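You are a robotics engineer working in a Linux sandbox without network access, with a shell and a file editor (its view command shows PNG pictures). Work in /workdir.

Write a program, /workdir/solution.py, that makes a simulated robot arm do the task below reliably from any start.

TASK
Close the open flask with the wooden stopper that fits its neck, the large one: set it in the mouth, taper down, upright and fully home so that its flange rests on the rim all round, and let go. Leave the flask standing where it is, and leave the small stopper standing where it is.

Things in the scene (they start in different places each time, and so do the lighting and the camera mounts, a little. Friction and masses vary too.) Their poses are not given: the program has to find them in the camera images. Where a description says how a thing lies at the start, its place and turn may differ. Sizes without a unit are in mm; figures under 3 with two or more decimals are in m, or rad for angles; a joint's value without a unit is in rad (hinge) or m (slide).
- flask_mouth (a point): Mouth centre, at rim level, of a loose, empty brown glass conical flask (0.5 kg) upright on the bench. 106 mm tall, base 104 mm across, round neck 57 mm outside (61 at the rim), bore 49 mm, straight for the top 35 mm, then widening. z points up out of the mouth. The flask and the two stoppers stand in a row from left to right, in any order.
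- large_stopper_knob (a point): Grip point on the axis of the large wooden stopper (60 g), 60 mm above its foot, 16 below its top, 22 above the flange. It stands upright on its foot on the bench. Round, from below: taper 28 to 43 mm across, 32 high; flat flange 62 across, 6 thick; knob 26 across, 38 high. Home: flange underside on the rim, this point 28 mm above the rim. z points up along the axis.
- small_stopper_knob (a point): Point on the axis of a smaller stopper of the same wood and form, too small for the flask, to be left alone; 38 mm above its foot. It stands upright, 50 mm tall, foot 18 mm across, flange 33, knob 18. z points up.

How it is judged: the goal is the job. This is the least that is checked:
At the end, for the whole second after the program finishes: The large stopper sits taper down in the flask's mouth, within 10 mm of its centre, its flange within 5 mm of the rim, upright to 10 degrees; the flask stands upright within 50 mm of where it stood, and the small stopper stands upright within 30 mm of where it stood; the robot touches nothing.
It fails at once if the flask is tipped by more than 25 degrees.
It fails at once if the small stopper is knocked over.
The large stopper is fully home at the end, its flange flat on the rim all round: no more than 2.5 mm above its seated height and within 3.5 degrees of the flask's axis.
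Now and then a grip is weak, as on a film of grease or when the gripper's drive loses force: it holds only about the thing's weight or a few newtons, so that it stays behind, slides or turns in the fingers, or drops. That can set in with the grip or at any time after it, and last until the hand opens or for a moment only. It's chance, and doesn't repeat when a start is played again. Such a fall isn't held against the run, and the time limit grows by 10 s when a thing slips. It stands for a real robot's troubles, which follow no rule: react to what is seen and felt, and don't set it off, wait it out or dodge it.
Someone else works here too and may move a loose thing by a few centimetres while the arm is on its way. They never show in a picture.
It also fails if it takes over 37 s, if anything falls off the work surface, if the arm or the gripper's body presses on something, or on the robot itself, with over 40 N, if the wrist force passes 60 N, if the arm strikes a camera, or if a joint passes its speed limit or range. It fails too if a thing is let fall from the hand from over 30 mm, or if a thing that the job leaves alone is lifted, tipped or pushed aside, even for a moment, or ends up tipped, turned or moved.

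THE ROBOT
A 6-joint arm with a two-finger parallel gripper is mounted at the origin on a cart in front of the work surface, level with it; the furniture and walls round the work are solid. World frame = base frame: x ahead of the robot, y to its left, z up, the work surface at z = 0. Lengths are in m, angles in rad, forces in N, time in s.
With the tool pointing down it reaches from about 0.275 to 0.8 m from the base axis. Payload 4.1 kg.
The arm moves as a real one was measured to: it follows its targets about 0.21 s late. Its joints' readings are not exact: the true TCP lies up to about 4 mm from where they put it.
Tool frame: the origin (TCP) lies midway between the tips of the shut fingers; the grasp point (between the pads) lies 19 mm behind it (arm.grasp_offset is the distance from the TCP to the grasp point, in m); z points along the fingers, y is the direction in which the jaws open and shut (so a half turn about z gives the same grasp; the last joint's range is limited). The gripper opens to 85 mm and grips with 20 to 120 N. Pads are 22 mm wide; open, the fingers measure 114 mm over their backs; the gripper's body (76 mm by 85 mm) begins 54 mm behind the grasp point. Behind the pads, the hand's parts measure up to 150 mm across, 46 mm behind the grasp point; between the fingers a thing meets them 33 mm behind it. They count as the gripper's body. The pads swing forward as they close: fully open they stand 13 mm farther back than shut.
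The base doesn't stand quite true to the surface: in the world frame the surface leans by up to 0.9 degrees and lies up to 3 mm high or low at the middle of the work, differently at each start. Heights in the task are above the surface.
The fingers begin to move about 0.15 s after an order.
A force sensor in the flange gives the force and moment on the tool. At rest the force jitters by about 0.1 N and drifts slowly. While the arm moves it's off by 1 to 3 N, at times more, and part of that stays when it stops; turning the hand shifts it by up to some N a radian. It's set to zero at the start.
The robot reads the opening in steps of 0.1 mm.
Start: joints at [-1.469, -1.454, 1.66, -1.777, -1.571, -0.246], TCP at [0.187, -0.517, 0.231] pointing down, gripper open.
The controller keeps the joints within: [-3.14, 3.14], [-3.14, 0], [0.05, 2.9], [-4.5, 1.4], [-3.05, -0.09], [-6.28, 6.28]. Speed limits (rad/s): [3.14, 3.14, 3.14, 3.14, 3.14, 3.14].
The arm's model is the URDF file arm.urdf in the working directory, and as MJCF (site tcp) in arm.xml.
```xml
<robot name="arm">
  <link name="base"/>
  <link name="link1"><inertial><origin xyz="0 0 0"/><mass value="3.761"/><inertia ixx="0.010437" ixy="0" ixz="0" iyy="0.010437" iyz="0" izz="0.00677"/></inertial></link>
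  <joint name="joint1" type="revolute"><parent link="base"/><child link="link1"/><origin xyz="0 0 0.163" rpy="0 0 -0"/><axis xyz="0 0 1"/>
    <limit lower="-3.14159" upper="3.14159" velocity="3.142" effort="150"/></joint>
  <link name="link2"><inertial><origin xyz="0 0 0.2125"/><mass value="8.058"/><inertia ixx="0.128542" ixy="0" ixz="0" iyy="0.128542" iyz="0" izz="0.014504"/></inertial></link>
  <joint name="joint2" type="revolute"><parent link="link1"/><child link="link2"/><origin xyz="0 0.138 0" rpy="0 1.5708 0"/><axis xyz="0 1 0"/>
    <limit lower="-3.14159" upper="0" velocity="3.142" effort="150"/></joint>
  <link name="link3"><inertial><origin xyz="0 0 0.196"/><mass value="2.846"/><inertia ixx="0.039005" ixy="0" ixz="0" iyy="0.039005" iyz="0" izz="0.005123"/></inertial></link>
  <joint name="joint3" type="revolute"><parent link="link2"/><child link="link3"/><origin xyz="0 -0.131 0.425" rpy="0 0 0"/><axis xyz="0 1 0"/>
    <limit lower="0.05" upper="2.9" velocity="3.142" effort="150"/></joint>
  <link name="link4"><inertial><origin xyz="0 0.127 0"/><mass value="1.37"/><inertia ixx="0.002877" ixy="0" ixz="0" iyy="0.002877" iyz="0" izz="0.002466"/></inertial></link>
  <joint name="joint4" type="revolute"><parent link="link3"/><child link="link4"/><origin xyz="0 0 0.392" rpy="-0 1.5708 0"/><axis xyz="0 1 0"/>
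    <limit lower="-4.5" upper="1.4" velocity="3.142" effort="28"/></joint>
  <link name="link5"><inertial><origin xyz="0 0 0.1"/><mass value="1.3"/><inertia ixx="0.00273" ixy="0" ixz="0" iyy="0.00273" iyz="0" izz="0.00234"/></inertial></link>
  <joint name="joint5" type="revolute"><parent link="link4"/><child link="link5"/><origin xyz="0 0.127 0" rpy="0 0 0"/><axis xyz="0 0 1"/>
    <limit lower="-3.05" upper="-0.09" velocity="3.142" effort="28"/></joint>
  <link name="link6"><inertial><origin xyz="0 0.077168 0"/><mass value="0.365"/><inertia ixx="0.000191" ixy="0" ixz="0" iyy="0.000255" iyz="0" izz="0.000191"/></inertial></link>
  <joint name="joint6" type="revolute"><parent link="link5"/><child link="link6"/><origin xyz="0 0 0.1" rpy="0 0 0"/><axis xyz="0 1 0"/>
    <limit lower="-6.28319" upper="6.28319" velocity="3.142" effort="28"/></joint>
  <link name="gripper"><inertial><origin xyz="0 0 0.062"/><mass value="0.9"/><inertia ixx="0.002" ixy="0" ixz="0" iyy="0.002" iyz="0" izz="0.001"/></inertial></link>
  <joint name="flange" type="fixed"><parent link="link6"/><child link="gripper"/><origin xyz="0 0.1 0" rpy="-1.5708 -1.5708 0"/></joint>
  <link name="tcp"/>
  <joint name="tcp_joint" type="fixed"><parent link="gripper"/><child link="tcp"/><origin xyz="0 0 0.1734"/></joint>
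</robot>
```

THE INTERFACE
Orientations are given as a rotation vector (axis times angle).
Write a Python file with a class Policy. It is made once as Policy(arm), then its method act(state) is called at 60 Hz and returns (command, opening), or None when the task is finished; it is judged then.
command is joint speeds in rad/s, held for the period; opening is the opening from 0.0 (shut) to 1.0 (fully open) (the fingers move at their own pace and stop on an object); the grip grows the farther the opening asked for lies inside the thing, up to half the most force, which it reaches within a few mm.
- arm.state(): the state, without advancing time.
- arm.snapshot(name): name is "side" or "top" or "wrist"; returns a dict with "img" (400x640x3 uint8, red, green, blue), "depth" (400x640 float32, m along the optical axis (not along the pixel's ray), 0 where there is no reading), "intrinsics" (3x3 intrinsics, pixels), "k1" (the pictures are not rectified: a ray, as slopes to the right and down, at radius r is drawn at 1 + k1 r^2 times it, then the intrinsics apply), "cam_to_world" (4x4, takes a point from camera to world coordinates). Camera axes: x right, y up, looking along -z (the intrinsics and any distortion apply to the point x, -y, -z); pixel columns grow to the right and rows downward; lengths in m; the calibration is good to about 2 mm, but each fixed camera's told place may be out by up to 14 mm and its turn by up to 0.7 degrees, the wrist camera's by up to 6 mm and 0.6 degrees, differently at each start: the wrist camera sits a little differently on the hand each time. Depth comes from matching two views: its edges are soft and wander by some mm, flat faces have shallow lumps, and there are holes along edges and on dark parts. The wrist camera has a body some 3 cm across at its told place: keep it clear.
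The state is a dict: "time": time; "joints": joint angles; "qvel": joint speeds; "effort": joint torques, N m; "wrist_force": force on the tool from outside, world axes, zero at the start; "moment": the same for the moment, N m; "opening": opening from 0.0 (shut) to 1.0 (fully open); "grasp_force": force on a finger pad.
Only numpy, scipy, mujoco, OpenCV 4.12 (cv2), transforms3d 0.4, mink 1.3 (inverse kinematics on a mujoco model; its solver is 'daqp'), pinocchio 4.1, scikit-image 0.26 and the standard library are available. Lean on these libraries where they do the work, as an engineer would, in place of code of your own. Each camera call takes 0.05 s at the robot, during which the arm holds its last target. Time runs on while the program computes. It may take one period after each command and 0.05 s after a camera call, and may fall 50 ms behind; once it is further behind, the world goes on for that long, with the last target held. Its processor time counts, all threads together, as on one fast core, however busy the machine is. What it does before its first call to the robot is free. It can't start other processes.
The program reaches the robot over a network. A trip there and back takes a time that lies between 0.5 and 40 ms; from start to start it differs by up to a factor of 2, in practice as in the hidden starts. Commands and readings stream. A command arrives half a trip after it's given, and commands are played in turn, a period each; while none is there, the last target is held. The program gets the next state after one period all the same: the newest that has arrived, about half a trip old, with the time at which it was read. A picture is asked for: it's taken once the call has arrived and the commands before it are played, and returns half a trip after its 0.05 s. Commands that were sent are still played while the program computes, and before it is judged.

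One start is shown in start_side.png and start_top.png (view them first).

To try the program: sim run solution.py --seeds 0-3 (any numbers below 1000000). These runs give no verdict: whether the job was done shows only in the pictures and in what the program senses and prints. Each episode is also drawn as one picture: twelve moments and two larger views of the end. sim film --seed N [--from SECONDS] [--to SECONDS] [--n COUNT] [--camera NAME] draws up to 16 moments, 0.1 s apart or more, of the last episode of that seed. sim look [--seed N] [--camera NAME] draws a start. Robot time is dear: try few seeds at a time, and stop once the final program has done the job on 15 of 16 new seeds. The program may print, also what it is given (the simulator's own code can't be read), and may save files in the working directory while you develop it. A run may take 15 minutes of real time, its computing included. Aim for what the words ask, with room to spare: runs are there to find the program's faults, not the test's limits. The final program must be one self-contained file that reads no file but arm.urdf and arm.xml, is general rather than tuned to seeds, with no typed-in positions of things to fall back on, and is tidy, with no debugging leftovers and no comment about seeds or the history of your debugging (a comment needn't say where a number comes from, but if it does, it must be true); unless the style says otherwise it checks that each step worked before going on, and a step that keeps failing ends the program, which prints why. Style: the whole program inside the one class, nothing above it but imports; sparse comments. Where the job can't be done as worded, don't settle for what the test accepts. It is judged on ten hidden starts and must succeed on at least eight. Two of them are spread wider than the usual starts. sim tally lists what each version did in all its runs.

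View /workdir/start_side.png

View /workdir/start_top.png

```bash
cd /workdir; ls -la; cat arm.xml; sim --help; sim run --help; nproc
```

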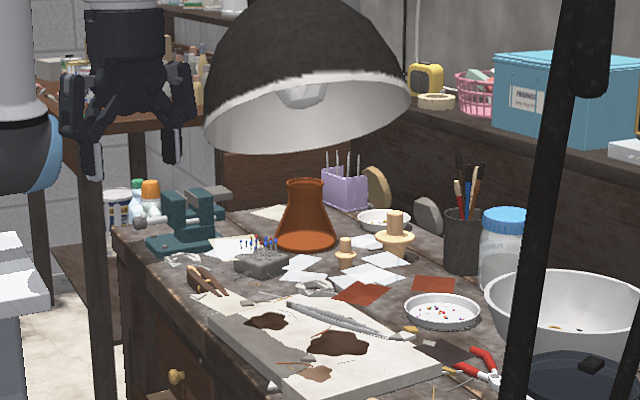

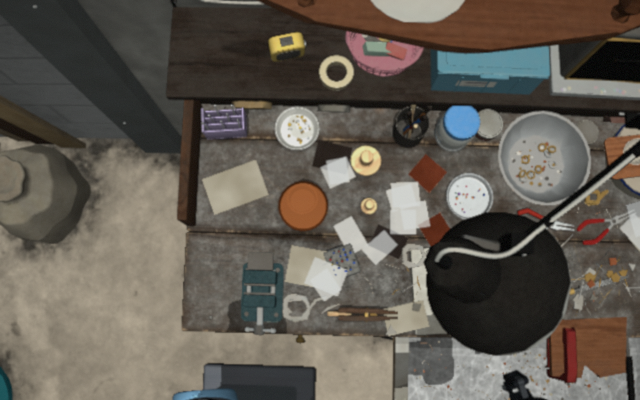

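```text
total 768
drwxr-xr-x  3 agent agent   4096 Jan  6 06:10 .
drwxr-xr-x 23 root  root    4096 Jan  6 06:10 ..
-rw-r--r--  1 agent agent   2853 Jan  1  1970 arm.urdf
-rw-r--r--  1 agent agent   1908 Jan  1  1970 arm.xml
drwxr-xr-x  2 agent agent   4096 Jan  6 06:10 pics
-rw-r--r--  1 agent agent 409530 Jan  1  1970 start_side.png
-rw-r--r--  1 agent agent 356011 Jan  1  1970 start_top.png
<mujoco model="arm">
  <compiler angle="radian" eulerseq="XYZ"/>
  <worldbody>
    <body name="link1" pos="0 0 0.163" euler="0 0 -0">
      <joint name="joint1" axis="0 0 1" range="-3.14159 3.14159" armature="2.92"/>
      <inertial pos="0 0 0" mass="3.761" fullinertia="0.010437 0.010437 0.00677 0 0 0"/>
      <body name="link2" pos="0 0.138 0" euler="0 1.5708 0">
        <joint name="joint2" axis="0 1 0" range="-3.14159 0" armature="2.92"/>
        <inertial pos="0 0 0.2125" mass="8.058" fullinertia="0.128542 0.128542 0.014504 0 0 0"/>
        <body name="link3" pos="0 -0.131 0.425" euler="0 0 0">
          <joint name="joint3" axis="0 1 0" range="0.05 2.9" armature="2.59"/>
          <inertial pos="0 0 0.196" mass="2.846" fullinertia="0.039005 0.039005 0.005123 0 0 0"/>
          <body name="link4" pos="0 0 0.392" euler="-0 1.5708 0">
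            <joint name="joint4" axis="0 1 0" range="-4.5 1.4" armature="0.302"/>
            <inertial pos="0 0.127 0" mass="1.37" fullinertia="0.002877 0.002877 0.002466 0 0 0"/>
            <body name="link5" pos="0 0.127 0" euler="0 0 0">
              <joint name="joint5" axis="0 0 1" range="-3.05 -0.09" armature="0.297"/>
              <inertial pos="0 0 0.1" mass="1.3" fullinertia="0.00273 0.00273 0.00234 0 0 0"/>
              <body name="link6" pos="0 0 0.1" euler="0 0 0">
                <joint name="joint6" axis="0 1 0" range="-6.28319 6.28319" armature="0.292"/>
                <inertial pos="0 0.077168 0" mass="0.365" fullinertia="0.000191 0.000255 0.000191 0 0 0"/>
                <body name="gripper" pos="0 0.1 0" euler="-1.5708 -1.5708 0">
                  <inertial pos="0 0 0.062" mass="0.9" diaginertia="0.002 0.002 0.001"/>
                  <site name="tcp" pos="0 0 0.1734"/>
                </body>
              </body>
            </body>
          </body>
        </body>
      </body>
    </body>
  </worldbody>
</mujoco>usage: sim [-h] {run,look,film,tally} ...

positional arguments:
  {run,look,film,tally}

options:
  -h, --help            show this help message and exit
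usage: sim run [-h] [--seeds SEEDS] [--film] program

positional arguments:
  program

options:
  -h, --help     show this help message and exit
  --seeds SEEDS
  --film
4
```

```bash
cd /workdir; sim look --help; sim film --help; sim tally; ls pics; cat > probe.py <<'E'
import numpy as np, pickle, time
class Policy:
    def __init__(s, arm):
        s.arm=arm
    def act(s, st):
        d={n:s.arm.snapshot(n) for n in ('side','top','wrist')}
        d['st']=st
        print(st)
        for n in ('side','top','wrist'): print(n,d[n]['intrinsics'],d[n]['k1'],d[n]['cam_to_world'])
        pickle.dump(d,open('/workdir/data/p_%d.pkl'%(time.time()*1000),'wb'))
        return None
E
mkdir -p data; sim run probe.py --seeds 0-3; ls data pics
```

```text
usage: sim look [-h] [--seed SEED] [--camera CAMERA]

options:
  -h, --help       show this help message and exit
  --seed SEED
  --camera CAMERA
usage: sim film [-h] [--seed SEED] [--from START] [--to STOP] [--n N]
                [--camera CAMERA]

options:
  -h, --help       show this help message and exit
  --seed SEED
  --from START
  --to STOP
  --n N
  --camera CAMERA
no runs yet
seed 0: ran (1.55 s)
  peaks (forces smoothed over 0.04 s; joint_speed as a share of its limit): {'wrist_N': 0.02, 'joint_speed': 0.0}
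  printed:
    {'time': 0.0, 'joints': array([-1.4691  , -1.4535  ,  1.660008, -1.777296, -1.5708  , -0.246108]), 'qvel': array([ 0.00077987, -0.00025381, -0.0010223 , -0.00112504, -0.00087578,
           -0.00015541]), 'effort': array([-1.38693263e-01, -2.76264606e+01, -2.27526192e+01, -2.54473947e+00,
            1.19747112e-03,  3.64719601e-03]), 'wrist_force': array([0., 0., 0.]), 'moment': array([-2.96223688e-05, -4.16796192e-04,  2.52124351e-04]), 'grasp_force': 0.0, 'opening': 0.9998360655737705}
    side [[858.12829321   0.         310.90937617]
     [  0.         858.12829321 189.89282074]
     [  0.           0.           1.        ]] -0.012849712278335373 [[ 0.88550659  0.14754389 -0.4405779  -0.03904786]
     [-0.46344035  0.21275517 -0.86020828 -1.33324647]
     [-0.03318325  0.96590167  0.2567739   0.44528707]
     [ 0.          0.          0.          1.        ]]
    top [[692.4517038    0.         324.02112657]
     [  0.         692.4517038  198.77535957]
     [  0.           0.           1.        ]] -0.17990837273522814 [[-0.00305588  0.99026598 -0.13915444  0.37741381]
     [-0.99997156 -0.00398546 -0.00640205 -0.18654226]
     [-0.00689433  0.13913092  0.99025     1.41573872]
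     [ 0.          0.          0.          1.        ]]
    wrist [[303.66047846   0.         324.64376147]
     [  0.         303.66047846 198.45319136]
     [  0.           0.           1.        ]] 0.014681206772961843 [[-9.40448300e-01  3.24121271e-01  1.02481206e-01  2.14921387e-01]
     [-3.39935791e-01 -8.97408911e-01 -2.81248831e-01 -5.88783816e-01]
     [ 8.08818638e-04 -2.99337014e-01  9.54147105e-01  3.73788759e-01]
     [ 0.00000000e+00  0.00000000e+00  0.00000000e+00  1.00000000e+00]]
seed 1: ran (1.55 s)
  peaks (forces smoothed over 0.04 s; joint_speed as a share of its limit): {'wrist_N': 0.02, 'joint_speed': 0.0}
  printed:
    {'time': 0.0, 'joints': array([-1.4691  , -1.4535  ,  1.659996, -1.777308, -1.5708  , -0.246096]), 'qvel': array([-9.84242179e-05,  2.79150710e-04, -1.17653880e-03,  3.38125282e-05,
            2.02409454e-03,  1.22777230e-03]), 'effort': array([ 3.58989672e-01, -2.79455996e+01, -2.27025438e+01, -2.53054963e+00,
            3.21540459e-02,  8.03205570e-03]), 'wrist_force': array([0., 0., 0.]), 'moment': array([0.0048309 , 0.00322042, 0.00182034]), 'grasp_force': 0.0, 'opening': 0.9998360655737705}
    side [[858.12829321   0.         310.90937617]
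     [  0.         858.12829321 189.89282074]
     [  0.           0.           1.        ]] -0.012849712278335373 [[ 0.88891833  0.1590138  -0.42957981 -0.01538899]
     [-0.45748517  0.2609891  -0.85005412 -1.32493498]
     [-0.02305469  0.95215508  0.30474445  0.48394031]
     [ 0.          0.          0.          1.        ]]
    top [[692.4517038    0.         324.02112657]
     [  0.         692.4517038  198.77535957]
     [  0.           0.           1.        ]] -0.17990837273522814 [[-1.89066113e-02  9.94461902e-01 -1.03383101e-01  3.84352700e-01]
     [-9.99821225e-01 -1.87802065e-02  2.19601973e-03 -1.81241362e-01]
     [ 2.42301975e-04  1.03406138e-01  9.94639187e-01  1.40406794e+00]
     [ 0.00000000e+00  0.00000000e+00  0.00000000e+00  1.00000000e+00]]
    wrist [[303.66047846   0.         324.64376147]
     [  0.         303.66047846 198.45319136]
     [  0.           0.           1.        ]] 0.014681206772961843 [[-9.40448276e-01  3.24121350e-01  1.02481170e-01  2.14921944e-01]
     [-3.39935855e-01 -8.97408899e-01 -2.81248790e-01 -5.88783675e-01]
     [ 8.08776827e-04 -2.99336964e-01  9.54147121e-01  3.73788504e-01]
     [ 0.00000000e+00  0.00000000e+00  0.00000000e+00  1.00000000e+00]]
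seed 2: ran (1.57 s)
  peaks (forces smoothed over 0.04 s; joint_speed as a share of its limit): {'wrist_N': 0.03, 'joint_speed': 0.0}
  printed:
    {'time': 0.0, 'joints': array([-1.4691  , -1.4535  ,  1.660008, -1.777296, -1.5708  , -0.246096]), 'qvel': array([-0.00048413, -0.0006122 ,  0.00116923,  0.00026182,  0.00101923,
           -0.00103593]), 'effort': array([-2.50537470e-01, -2.75759488e+01, -2.27618061e+01, -2.54751646e+00,
           -2.80318504e-03, -6.26761328e-03]), 'wrist_force': array([0., 0., 0.]), 'moment': array([-7.41598707e-05,  7.01824934e-04,  5.29241587e-04]), 'grasp_force': 0.0, 'opening': 0.9998360655737705}
    side [[858.12829321   0.         310.90937617]
     [  0.         858.12829321 189.89282074]
     [  0.           0.           1.        ]] -0.012849712278335373 [[ 0.89289808  0.12721621 -0.43191325 -0.01529252]
     [-0.44988239  0.21285144 -0.86735235 -1.33029778]
     [-0.01840792  0.96876741  0.24728697  0.45872522]
     [ 0.          0.          0.          1.        ]]
    top [[692.4517038    0.         324.02112657]
     [  0.         692.4517038  198.77535957]
     [  0.           0.           1.        ]] -0.17990837273522814 [[-0.03041349  0.98938114 -0.14212664  0.35641509]
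     [-0.99934807 -0.03286624 -0.01494145 -0.20872335]
     [-0.01945396  0.14157956  0.98973571  1.43871196]
     [ 0.          0.          0.          1.        ]]
    wrist [[303.66047846   0.         324.64376147]
     [  0.         303.66047846 198.45319136]
     [  0.           0.           1.        ]] 0.014681206772961843 [[-9.40448204e-01  3.24121520e-01  1.02481298e-01  2.14925622e-01]
     [-3.39936056e-01 -8.97408869e-01 -2.81248644e-01 -5.88782653e-01]
     [ 8.08887904e-04 -2.99336870e-01  9.54147150e-01  3.73786680e-01]
     [ 0.00000000e+00  0.00000000e+00  0.00000000e+00  1.00000000e+00]]
seed 3: ran (1.57 s)
  peaks (forces smoothed over 0.04 s; joint_speed as a share of its limit): {'wrist_N': 0.02, 'joint_speed': 0.0}
  printed:
    {'time': 0.0, 'joints': array([-1.4691  , -1.4535  ,  1.659996, -1.777296, -1.570788, -0.246096]), 'qvel': array([-0.00094131,  0.00076012,  0.00025463,  0.00102999,  0.00010665,
           -0.00117586]), 'effort': array([-4.63646002e-01, -2.78726724e+01, -2.27215343e+01, -2.52589019e+00,
           -1.75786311e-02, -1.25821699e-03]), 'wrist_force': array([0., 0., 0.]), 'moment': array([-0.0038031 ,  0.00059567,  0.0028992 ]), 'grasp_force': 0.0, 'opening': 0.9998360655737705}
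    side [[858.12829321   0.         310.90937617]
     [  0.         858.12829321 189.89282074]
     [  0.           0.           1.        ]] -0.012849712278335373 [[ 0.88997667  0.08646309 -0.44773392 -0.0466037 ]
     [-0.45378019  0.26481873 -0.8508552  -1.3263335 ]
     [ 0.04500076  0.96041406  0.27491773  0.45467701]
     [ 0.          0.          0.          1.        ]]
    top [[692.4517038    0.         324.02112657]
     [  0.         692.4517038  198.77535957]
     [  0.           0.           1.        ]] -0.17990837273522814 [[-0.01208334  0.99040973 -0.13763201  0.35322999]
     [-0.99991821 -0.01254508 -0.00248794 -0.19985029]
     [-0.00419069  0.13759069  0.99048031  1.42801797]
     [ 0.          0.          0.          1.        ]]
    wrist [[303.66047846   0.         324.64376147]
     [  0.         303.66047846 198.45319136]
     [  0.           0.           1.        ]] 0.014681206772961843 [[-9.40448188e-01  3.24121564e-01  1.02481305e-01  2.14922908e-01]
     [-3.39936100e-01 -8.97408816e-01 -2.81248761e-01 -5.88783597e-01]
     [ 8.08838527e-04 -2.99336983e-01  9.54147115e-01  3.73788802e-01]
     [ 0.00000000e+00  0.00000000e+00  0.00000000e+00  1.00000000e+00]]
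4 run
data:
p_1799215905195.pkl
p_1799215905485.pkl
p_1799215905562.pkl
p_1799215905564.pkl

pics:
```

```bash
cd /workdir; cat > u.py <<'E'
import numpy as np, cv2, pickle, glob
def cloud(s):
    K=s['intrinsics'];v,u=np.mgrid[:400,:640]
    x=(u-K[0,2])/K[0,0];y=(v-K[1,2])/K[1,1];a,b=x.copy(),y.copy()
    for _ in range(8):
        f=1+s['k1']*(a*a+b*b);a=x/f;b=y/f
    d=s['depth'];P=np.stack([a*d,-b*d,-d],-1);T=s['cam_to_world']
    P=P@T[:3,:3].T+T[:3,3];P[d<=0]=np.nan
    return P
def hm(P,lo,hi):
    z=P[...,2];im=cv2.applyColorMap(np.clip(np.nan_to_num((z-lo)/(hi-lo))*255,0,255).astype(np.uint8),cv2.COLORMAP_TURBO);im[np.isnan(z)]=0;return im
E
python3 -c "
from u import *
fs=sorted(glob.glob('data/p_*'))
for k,f in enumerate(fs):
    d=pickle.load(open(f,'rb'))
    cv2.imwrite('pics/p%d.png'%k,np.vstack([np.hstack([d[n]['img'][...,::-1],hm(cloud(d[n]),-.02,.15),hm(cloud(d[n]),0,.6)]) for n in ('side','top','wrist')]))
"
```

View /workdir/pics/p0.png

View /workdir/pics/p2.png

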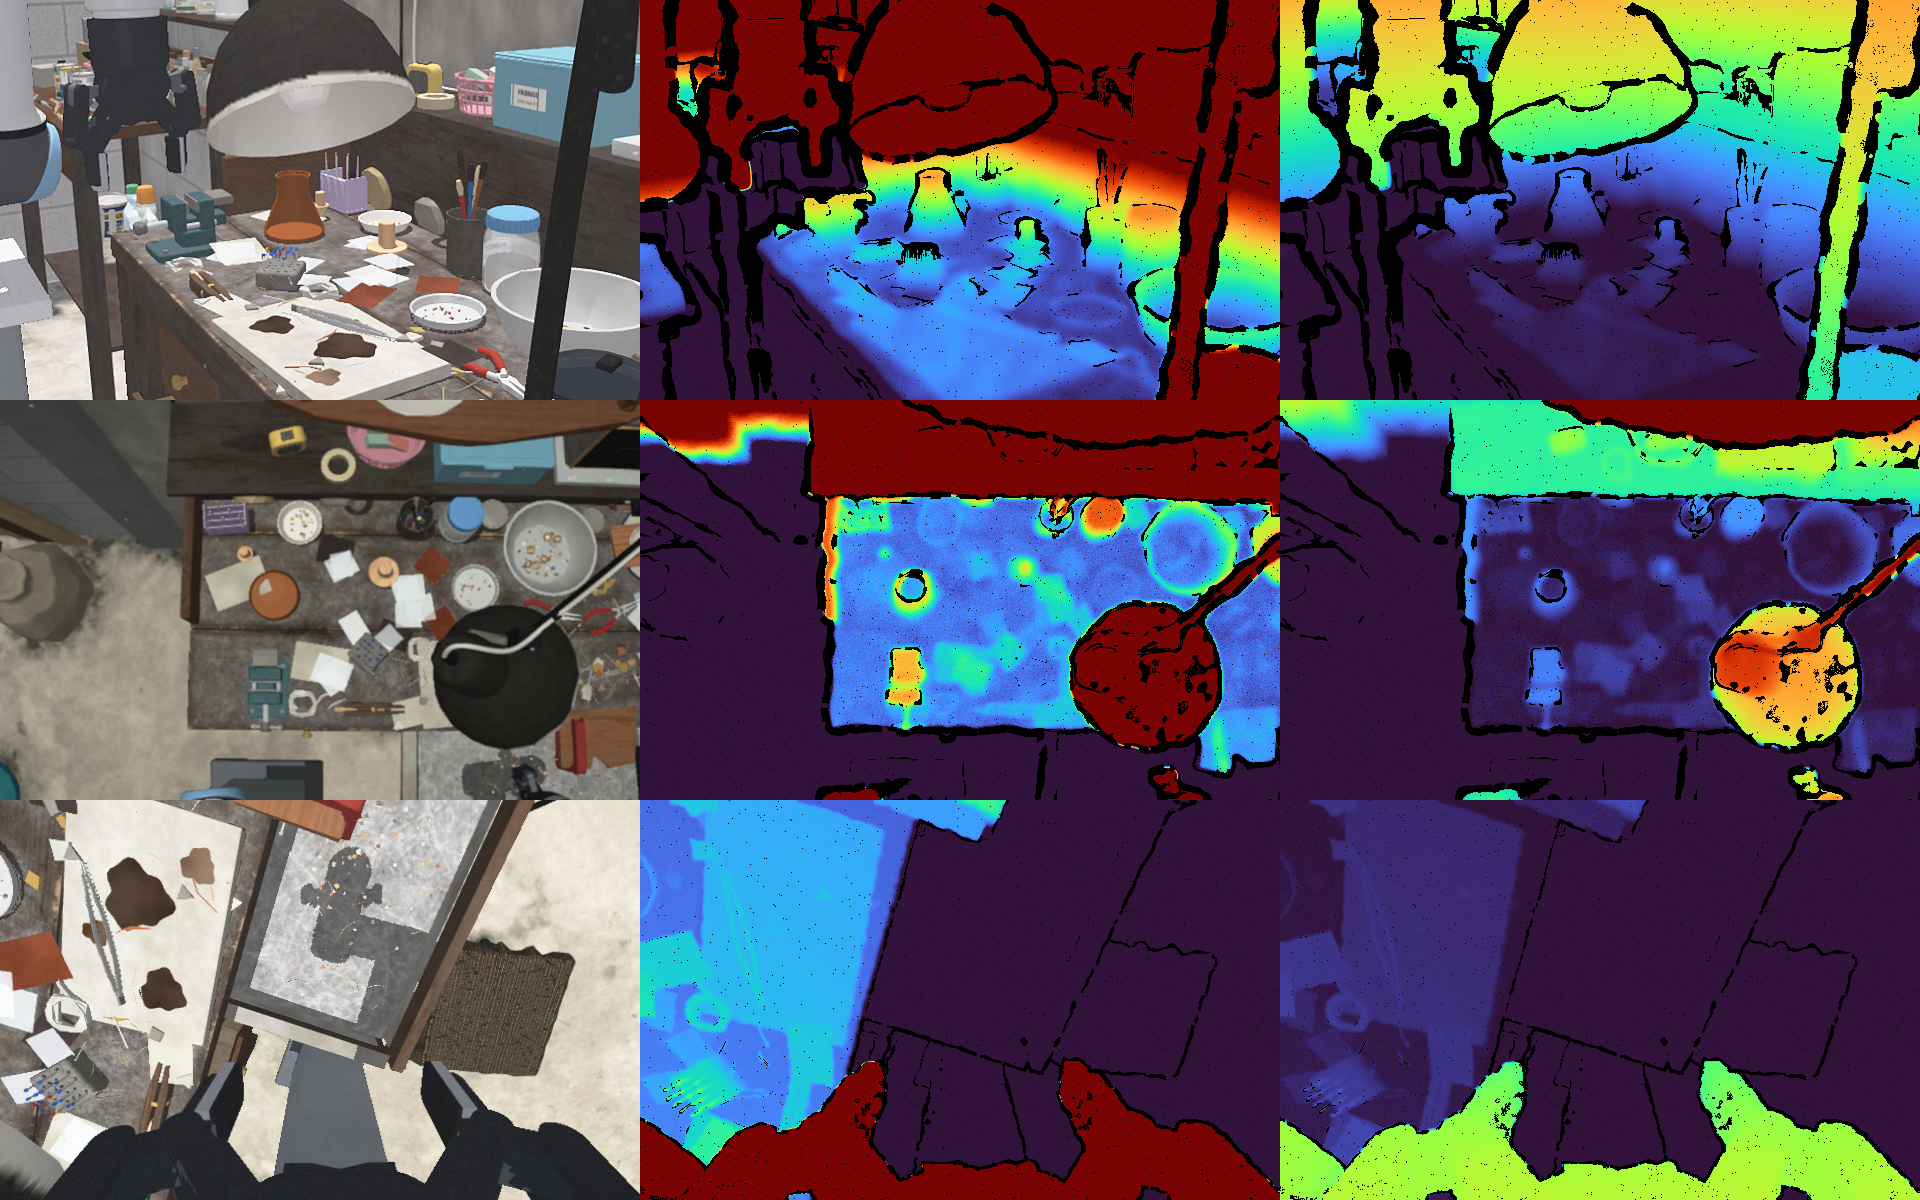

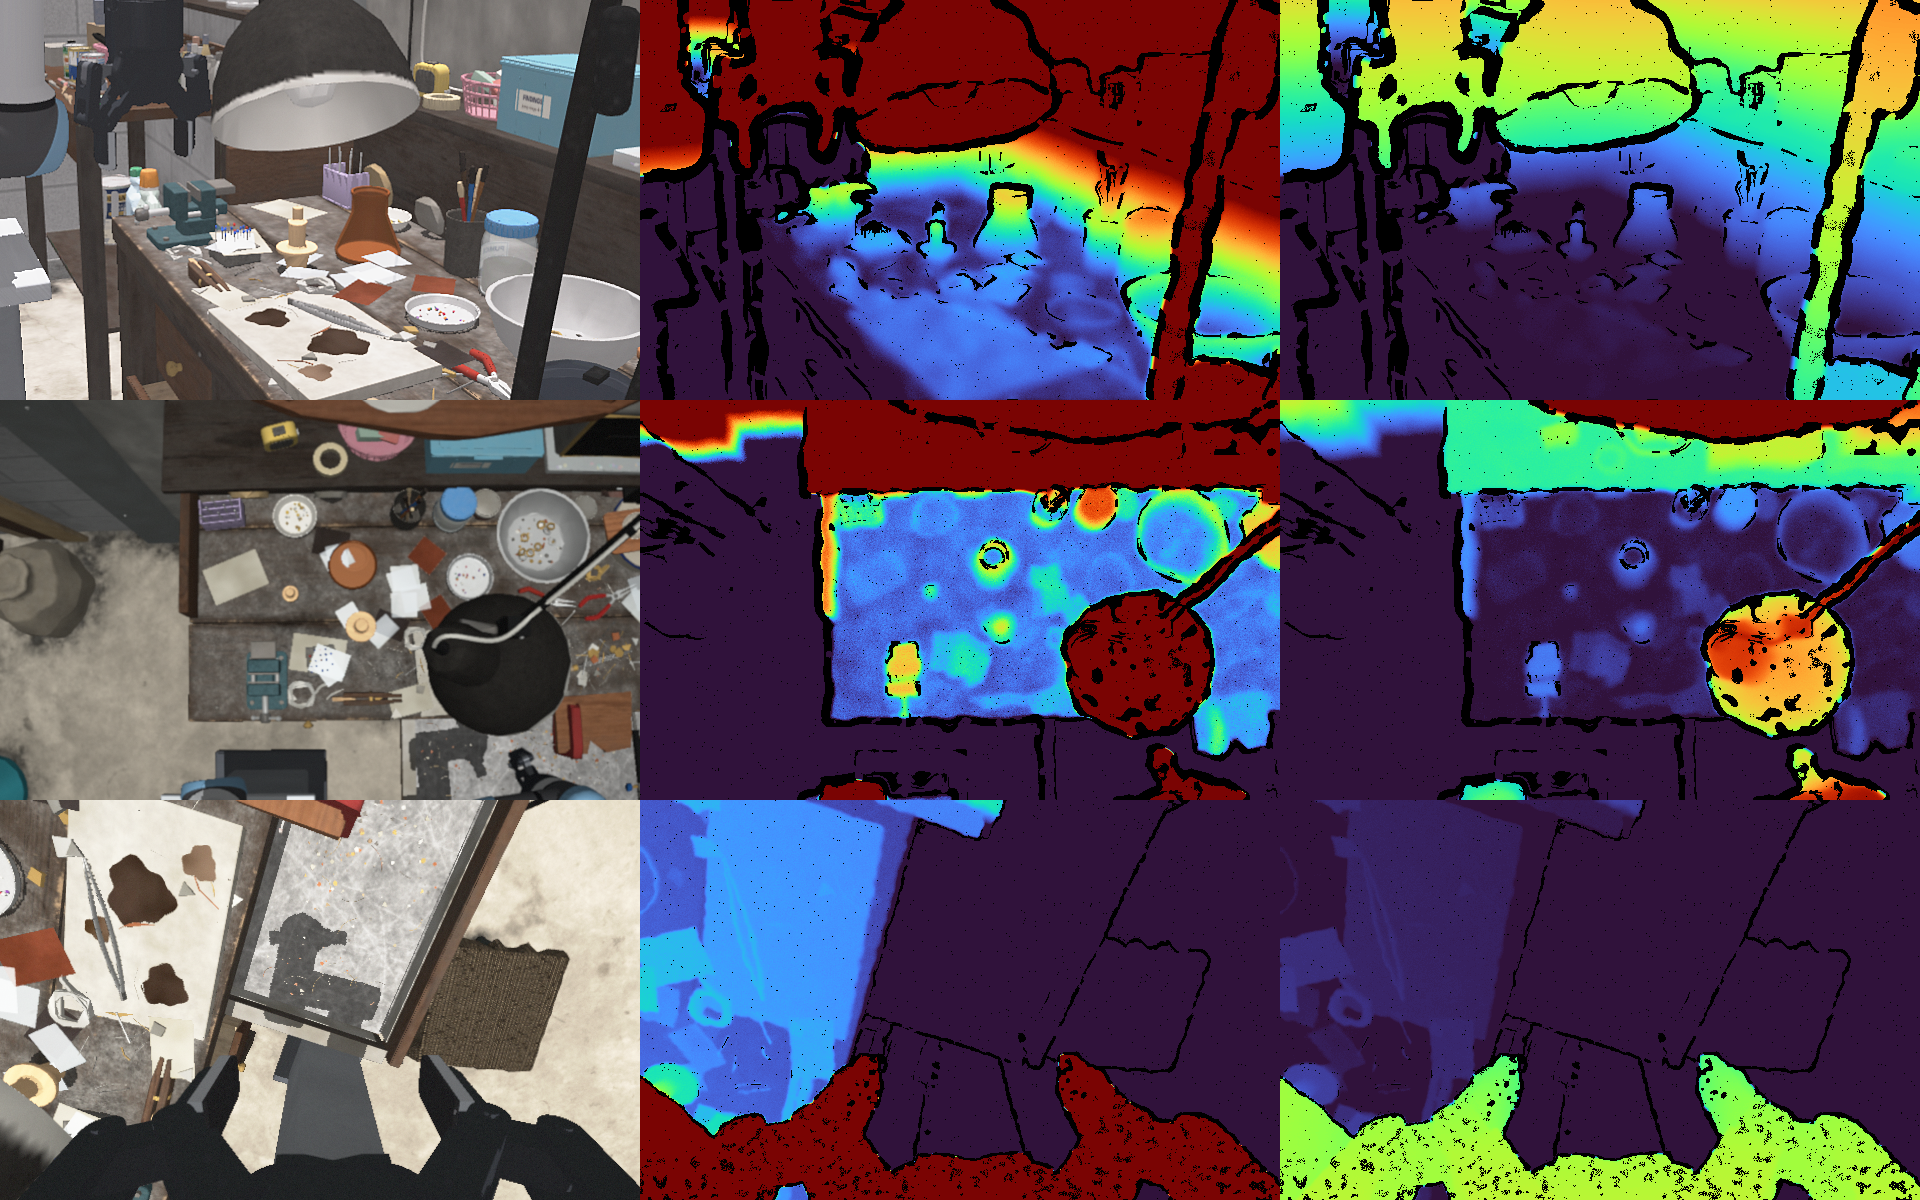

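```bash
cd /workdir; python3 -c "import matplotlib; print(matplotlib.__version__)"; cat > m.py <<'E'
from u import *
fs=sorted(glob.glob('data/p_*'))
def ortho(P,C,lo,hi):
    ok=np.isfinite(P[:,2])&(P[:,2]>lo)&(P[:,2]<hi);P=P[ok];C=C[ok];o=np.argsort(P[:,2]);P=P[o];C=C[o]
    r=((1.0-P[:,0])*400).astype(int);c=((0.4-P[:,1])*400).astype(int);ok=(r>=0)&(r<440)&(c>=0)&(c<560)
    im=np.zeros((440,560,3),np.uint8);im[r[ok],c[ok]]=C[ok];im=cv2.resize(im,None,fx=1.7,fy=1.7,interpolation=0)
    for x in np.arange(0,1.01,.1):
        y=int((1-x)*680);cv2.line(im,(0,y),(2000,y),(120,120,120));cv2.putText(im,'%.1f'%x,(0,y),0,.5,(255,255,255))
    for x in np.arange(-1,.41,.1):
        y=int((.4-x)*680);cv2.line(im,(y,0),(y,2000),(120,120,120));cv2.putText(im,'%.1f'%x,(y,740),0,.5,(255,255,255))
    return im
rows=[]
for f in fs[1::2]:
    d=pickle.load(open(f,'rb'))
    P=np.vstack([cloud(d[n]).reshape(-1,3) for n in ('side','top','wrist')]);C=np.vstack([d[n]['img'][...,::-1].reshape(-1,3) for n in ('side','top','wrist')])
    rows.append(np.hstack([ortho(P,C,-.05,.2),ortho(P,hm(P[None],0,.8)[0],-.05,1.2)]))
    L=P[(P[:,2]>.2)&(P[:,0]>.25)&(P[:,0]<.6)&(P[:,1]>-.6)&(P[:,1]<0)]
    print(np.percentile(L,[.1,99.9],axis=0))
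cv2.imwrite('pics/m.png',np.vstack(rows))
E
python3 m.py; sim look --seed 5 --camera foo
```

View /workdir/pics/m.png

```text
[[ 0.25014827 -0.5902394   0.21274915]
 [ 0.57252396 -0.07893683  0.61458381]]
[[ 0.25006873 -0.58029043  0.20784258]
 [ 0.56435823 -0.2725846   0.60706628]]
Traceback (most recent call last):
  File "<string>", line 1, in <module>
    import matplotlib; print(matplotlib.__version__)
    ^^^^^^^^^^^^^^^^^
ModuleNotFoundError: No module named 'matplotlib'
refused: cameras: side, top, wrist
```

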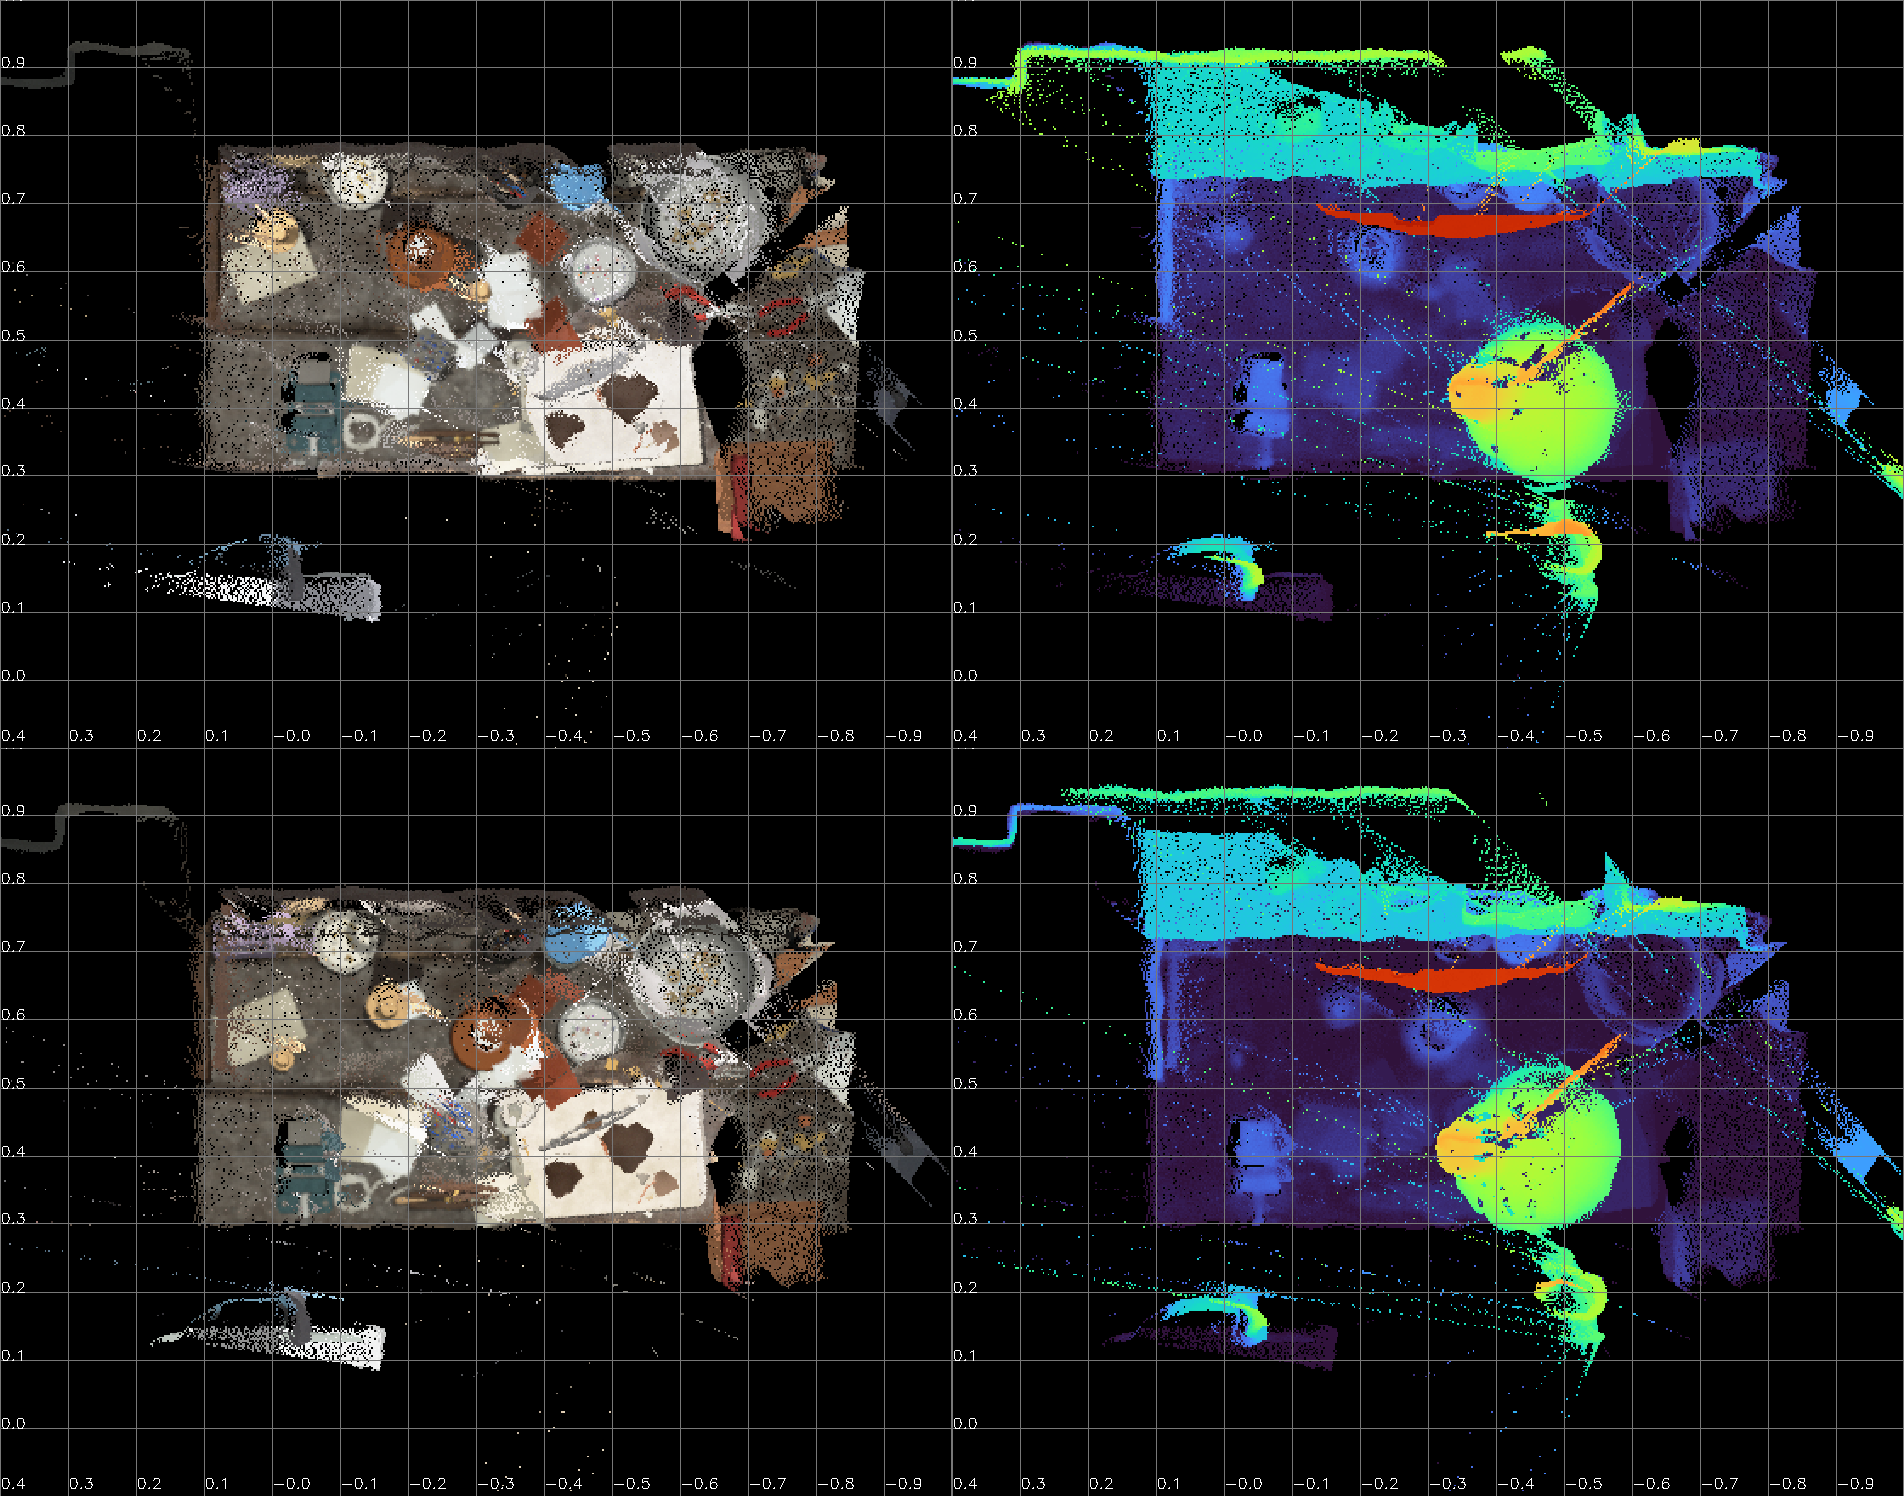

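```bash
cd /workdir; for s in $(seq 4 27); do sim look --seed $s --camera top; done | tail -3; ls pics
```

```text
picture: /workdir/pics/look_23.png
picture: /workdir/pics/look_24.png
picture: /workdir/pics/look_25.png
look_10.png
look_11.png
look_12.png
look_13.png
look_14.png
look_15.png
look_16.png
look_17.png
look_18.png
look_19.png
look_2.png
look_20.png
look_21.png
look_22.png
look_23.png
look_24.png
look_25.png
look_3.png
look_4.png
look_5.png
look_6.png
look_7.png
look_8.png
look_9.png
m.png
p0.png
p1.png
p2.png
p3.png
```

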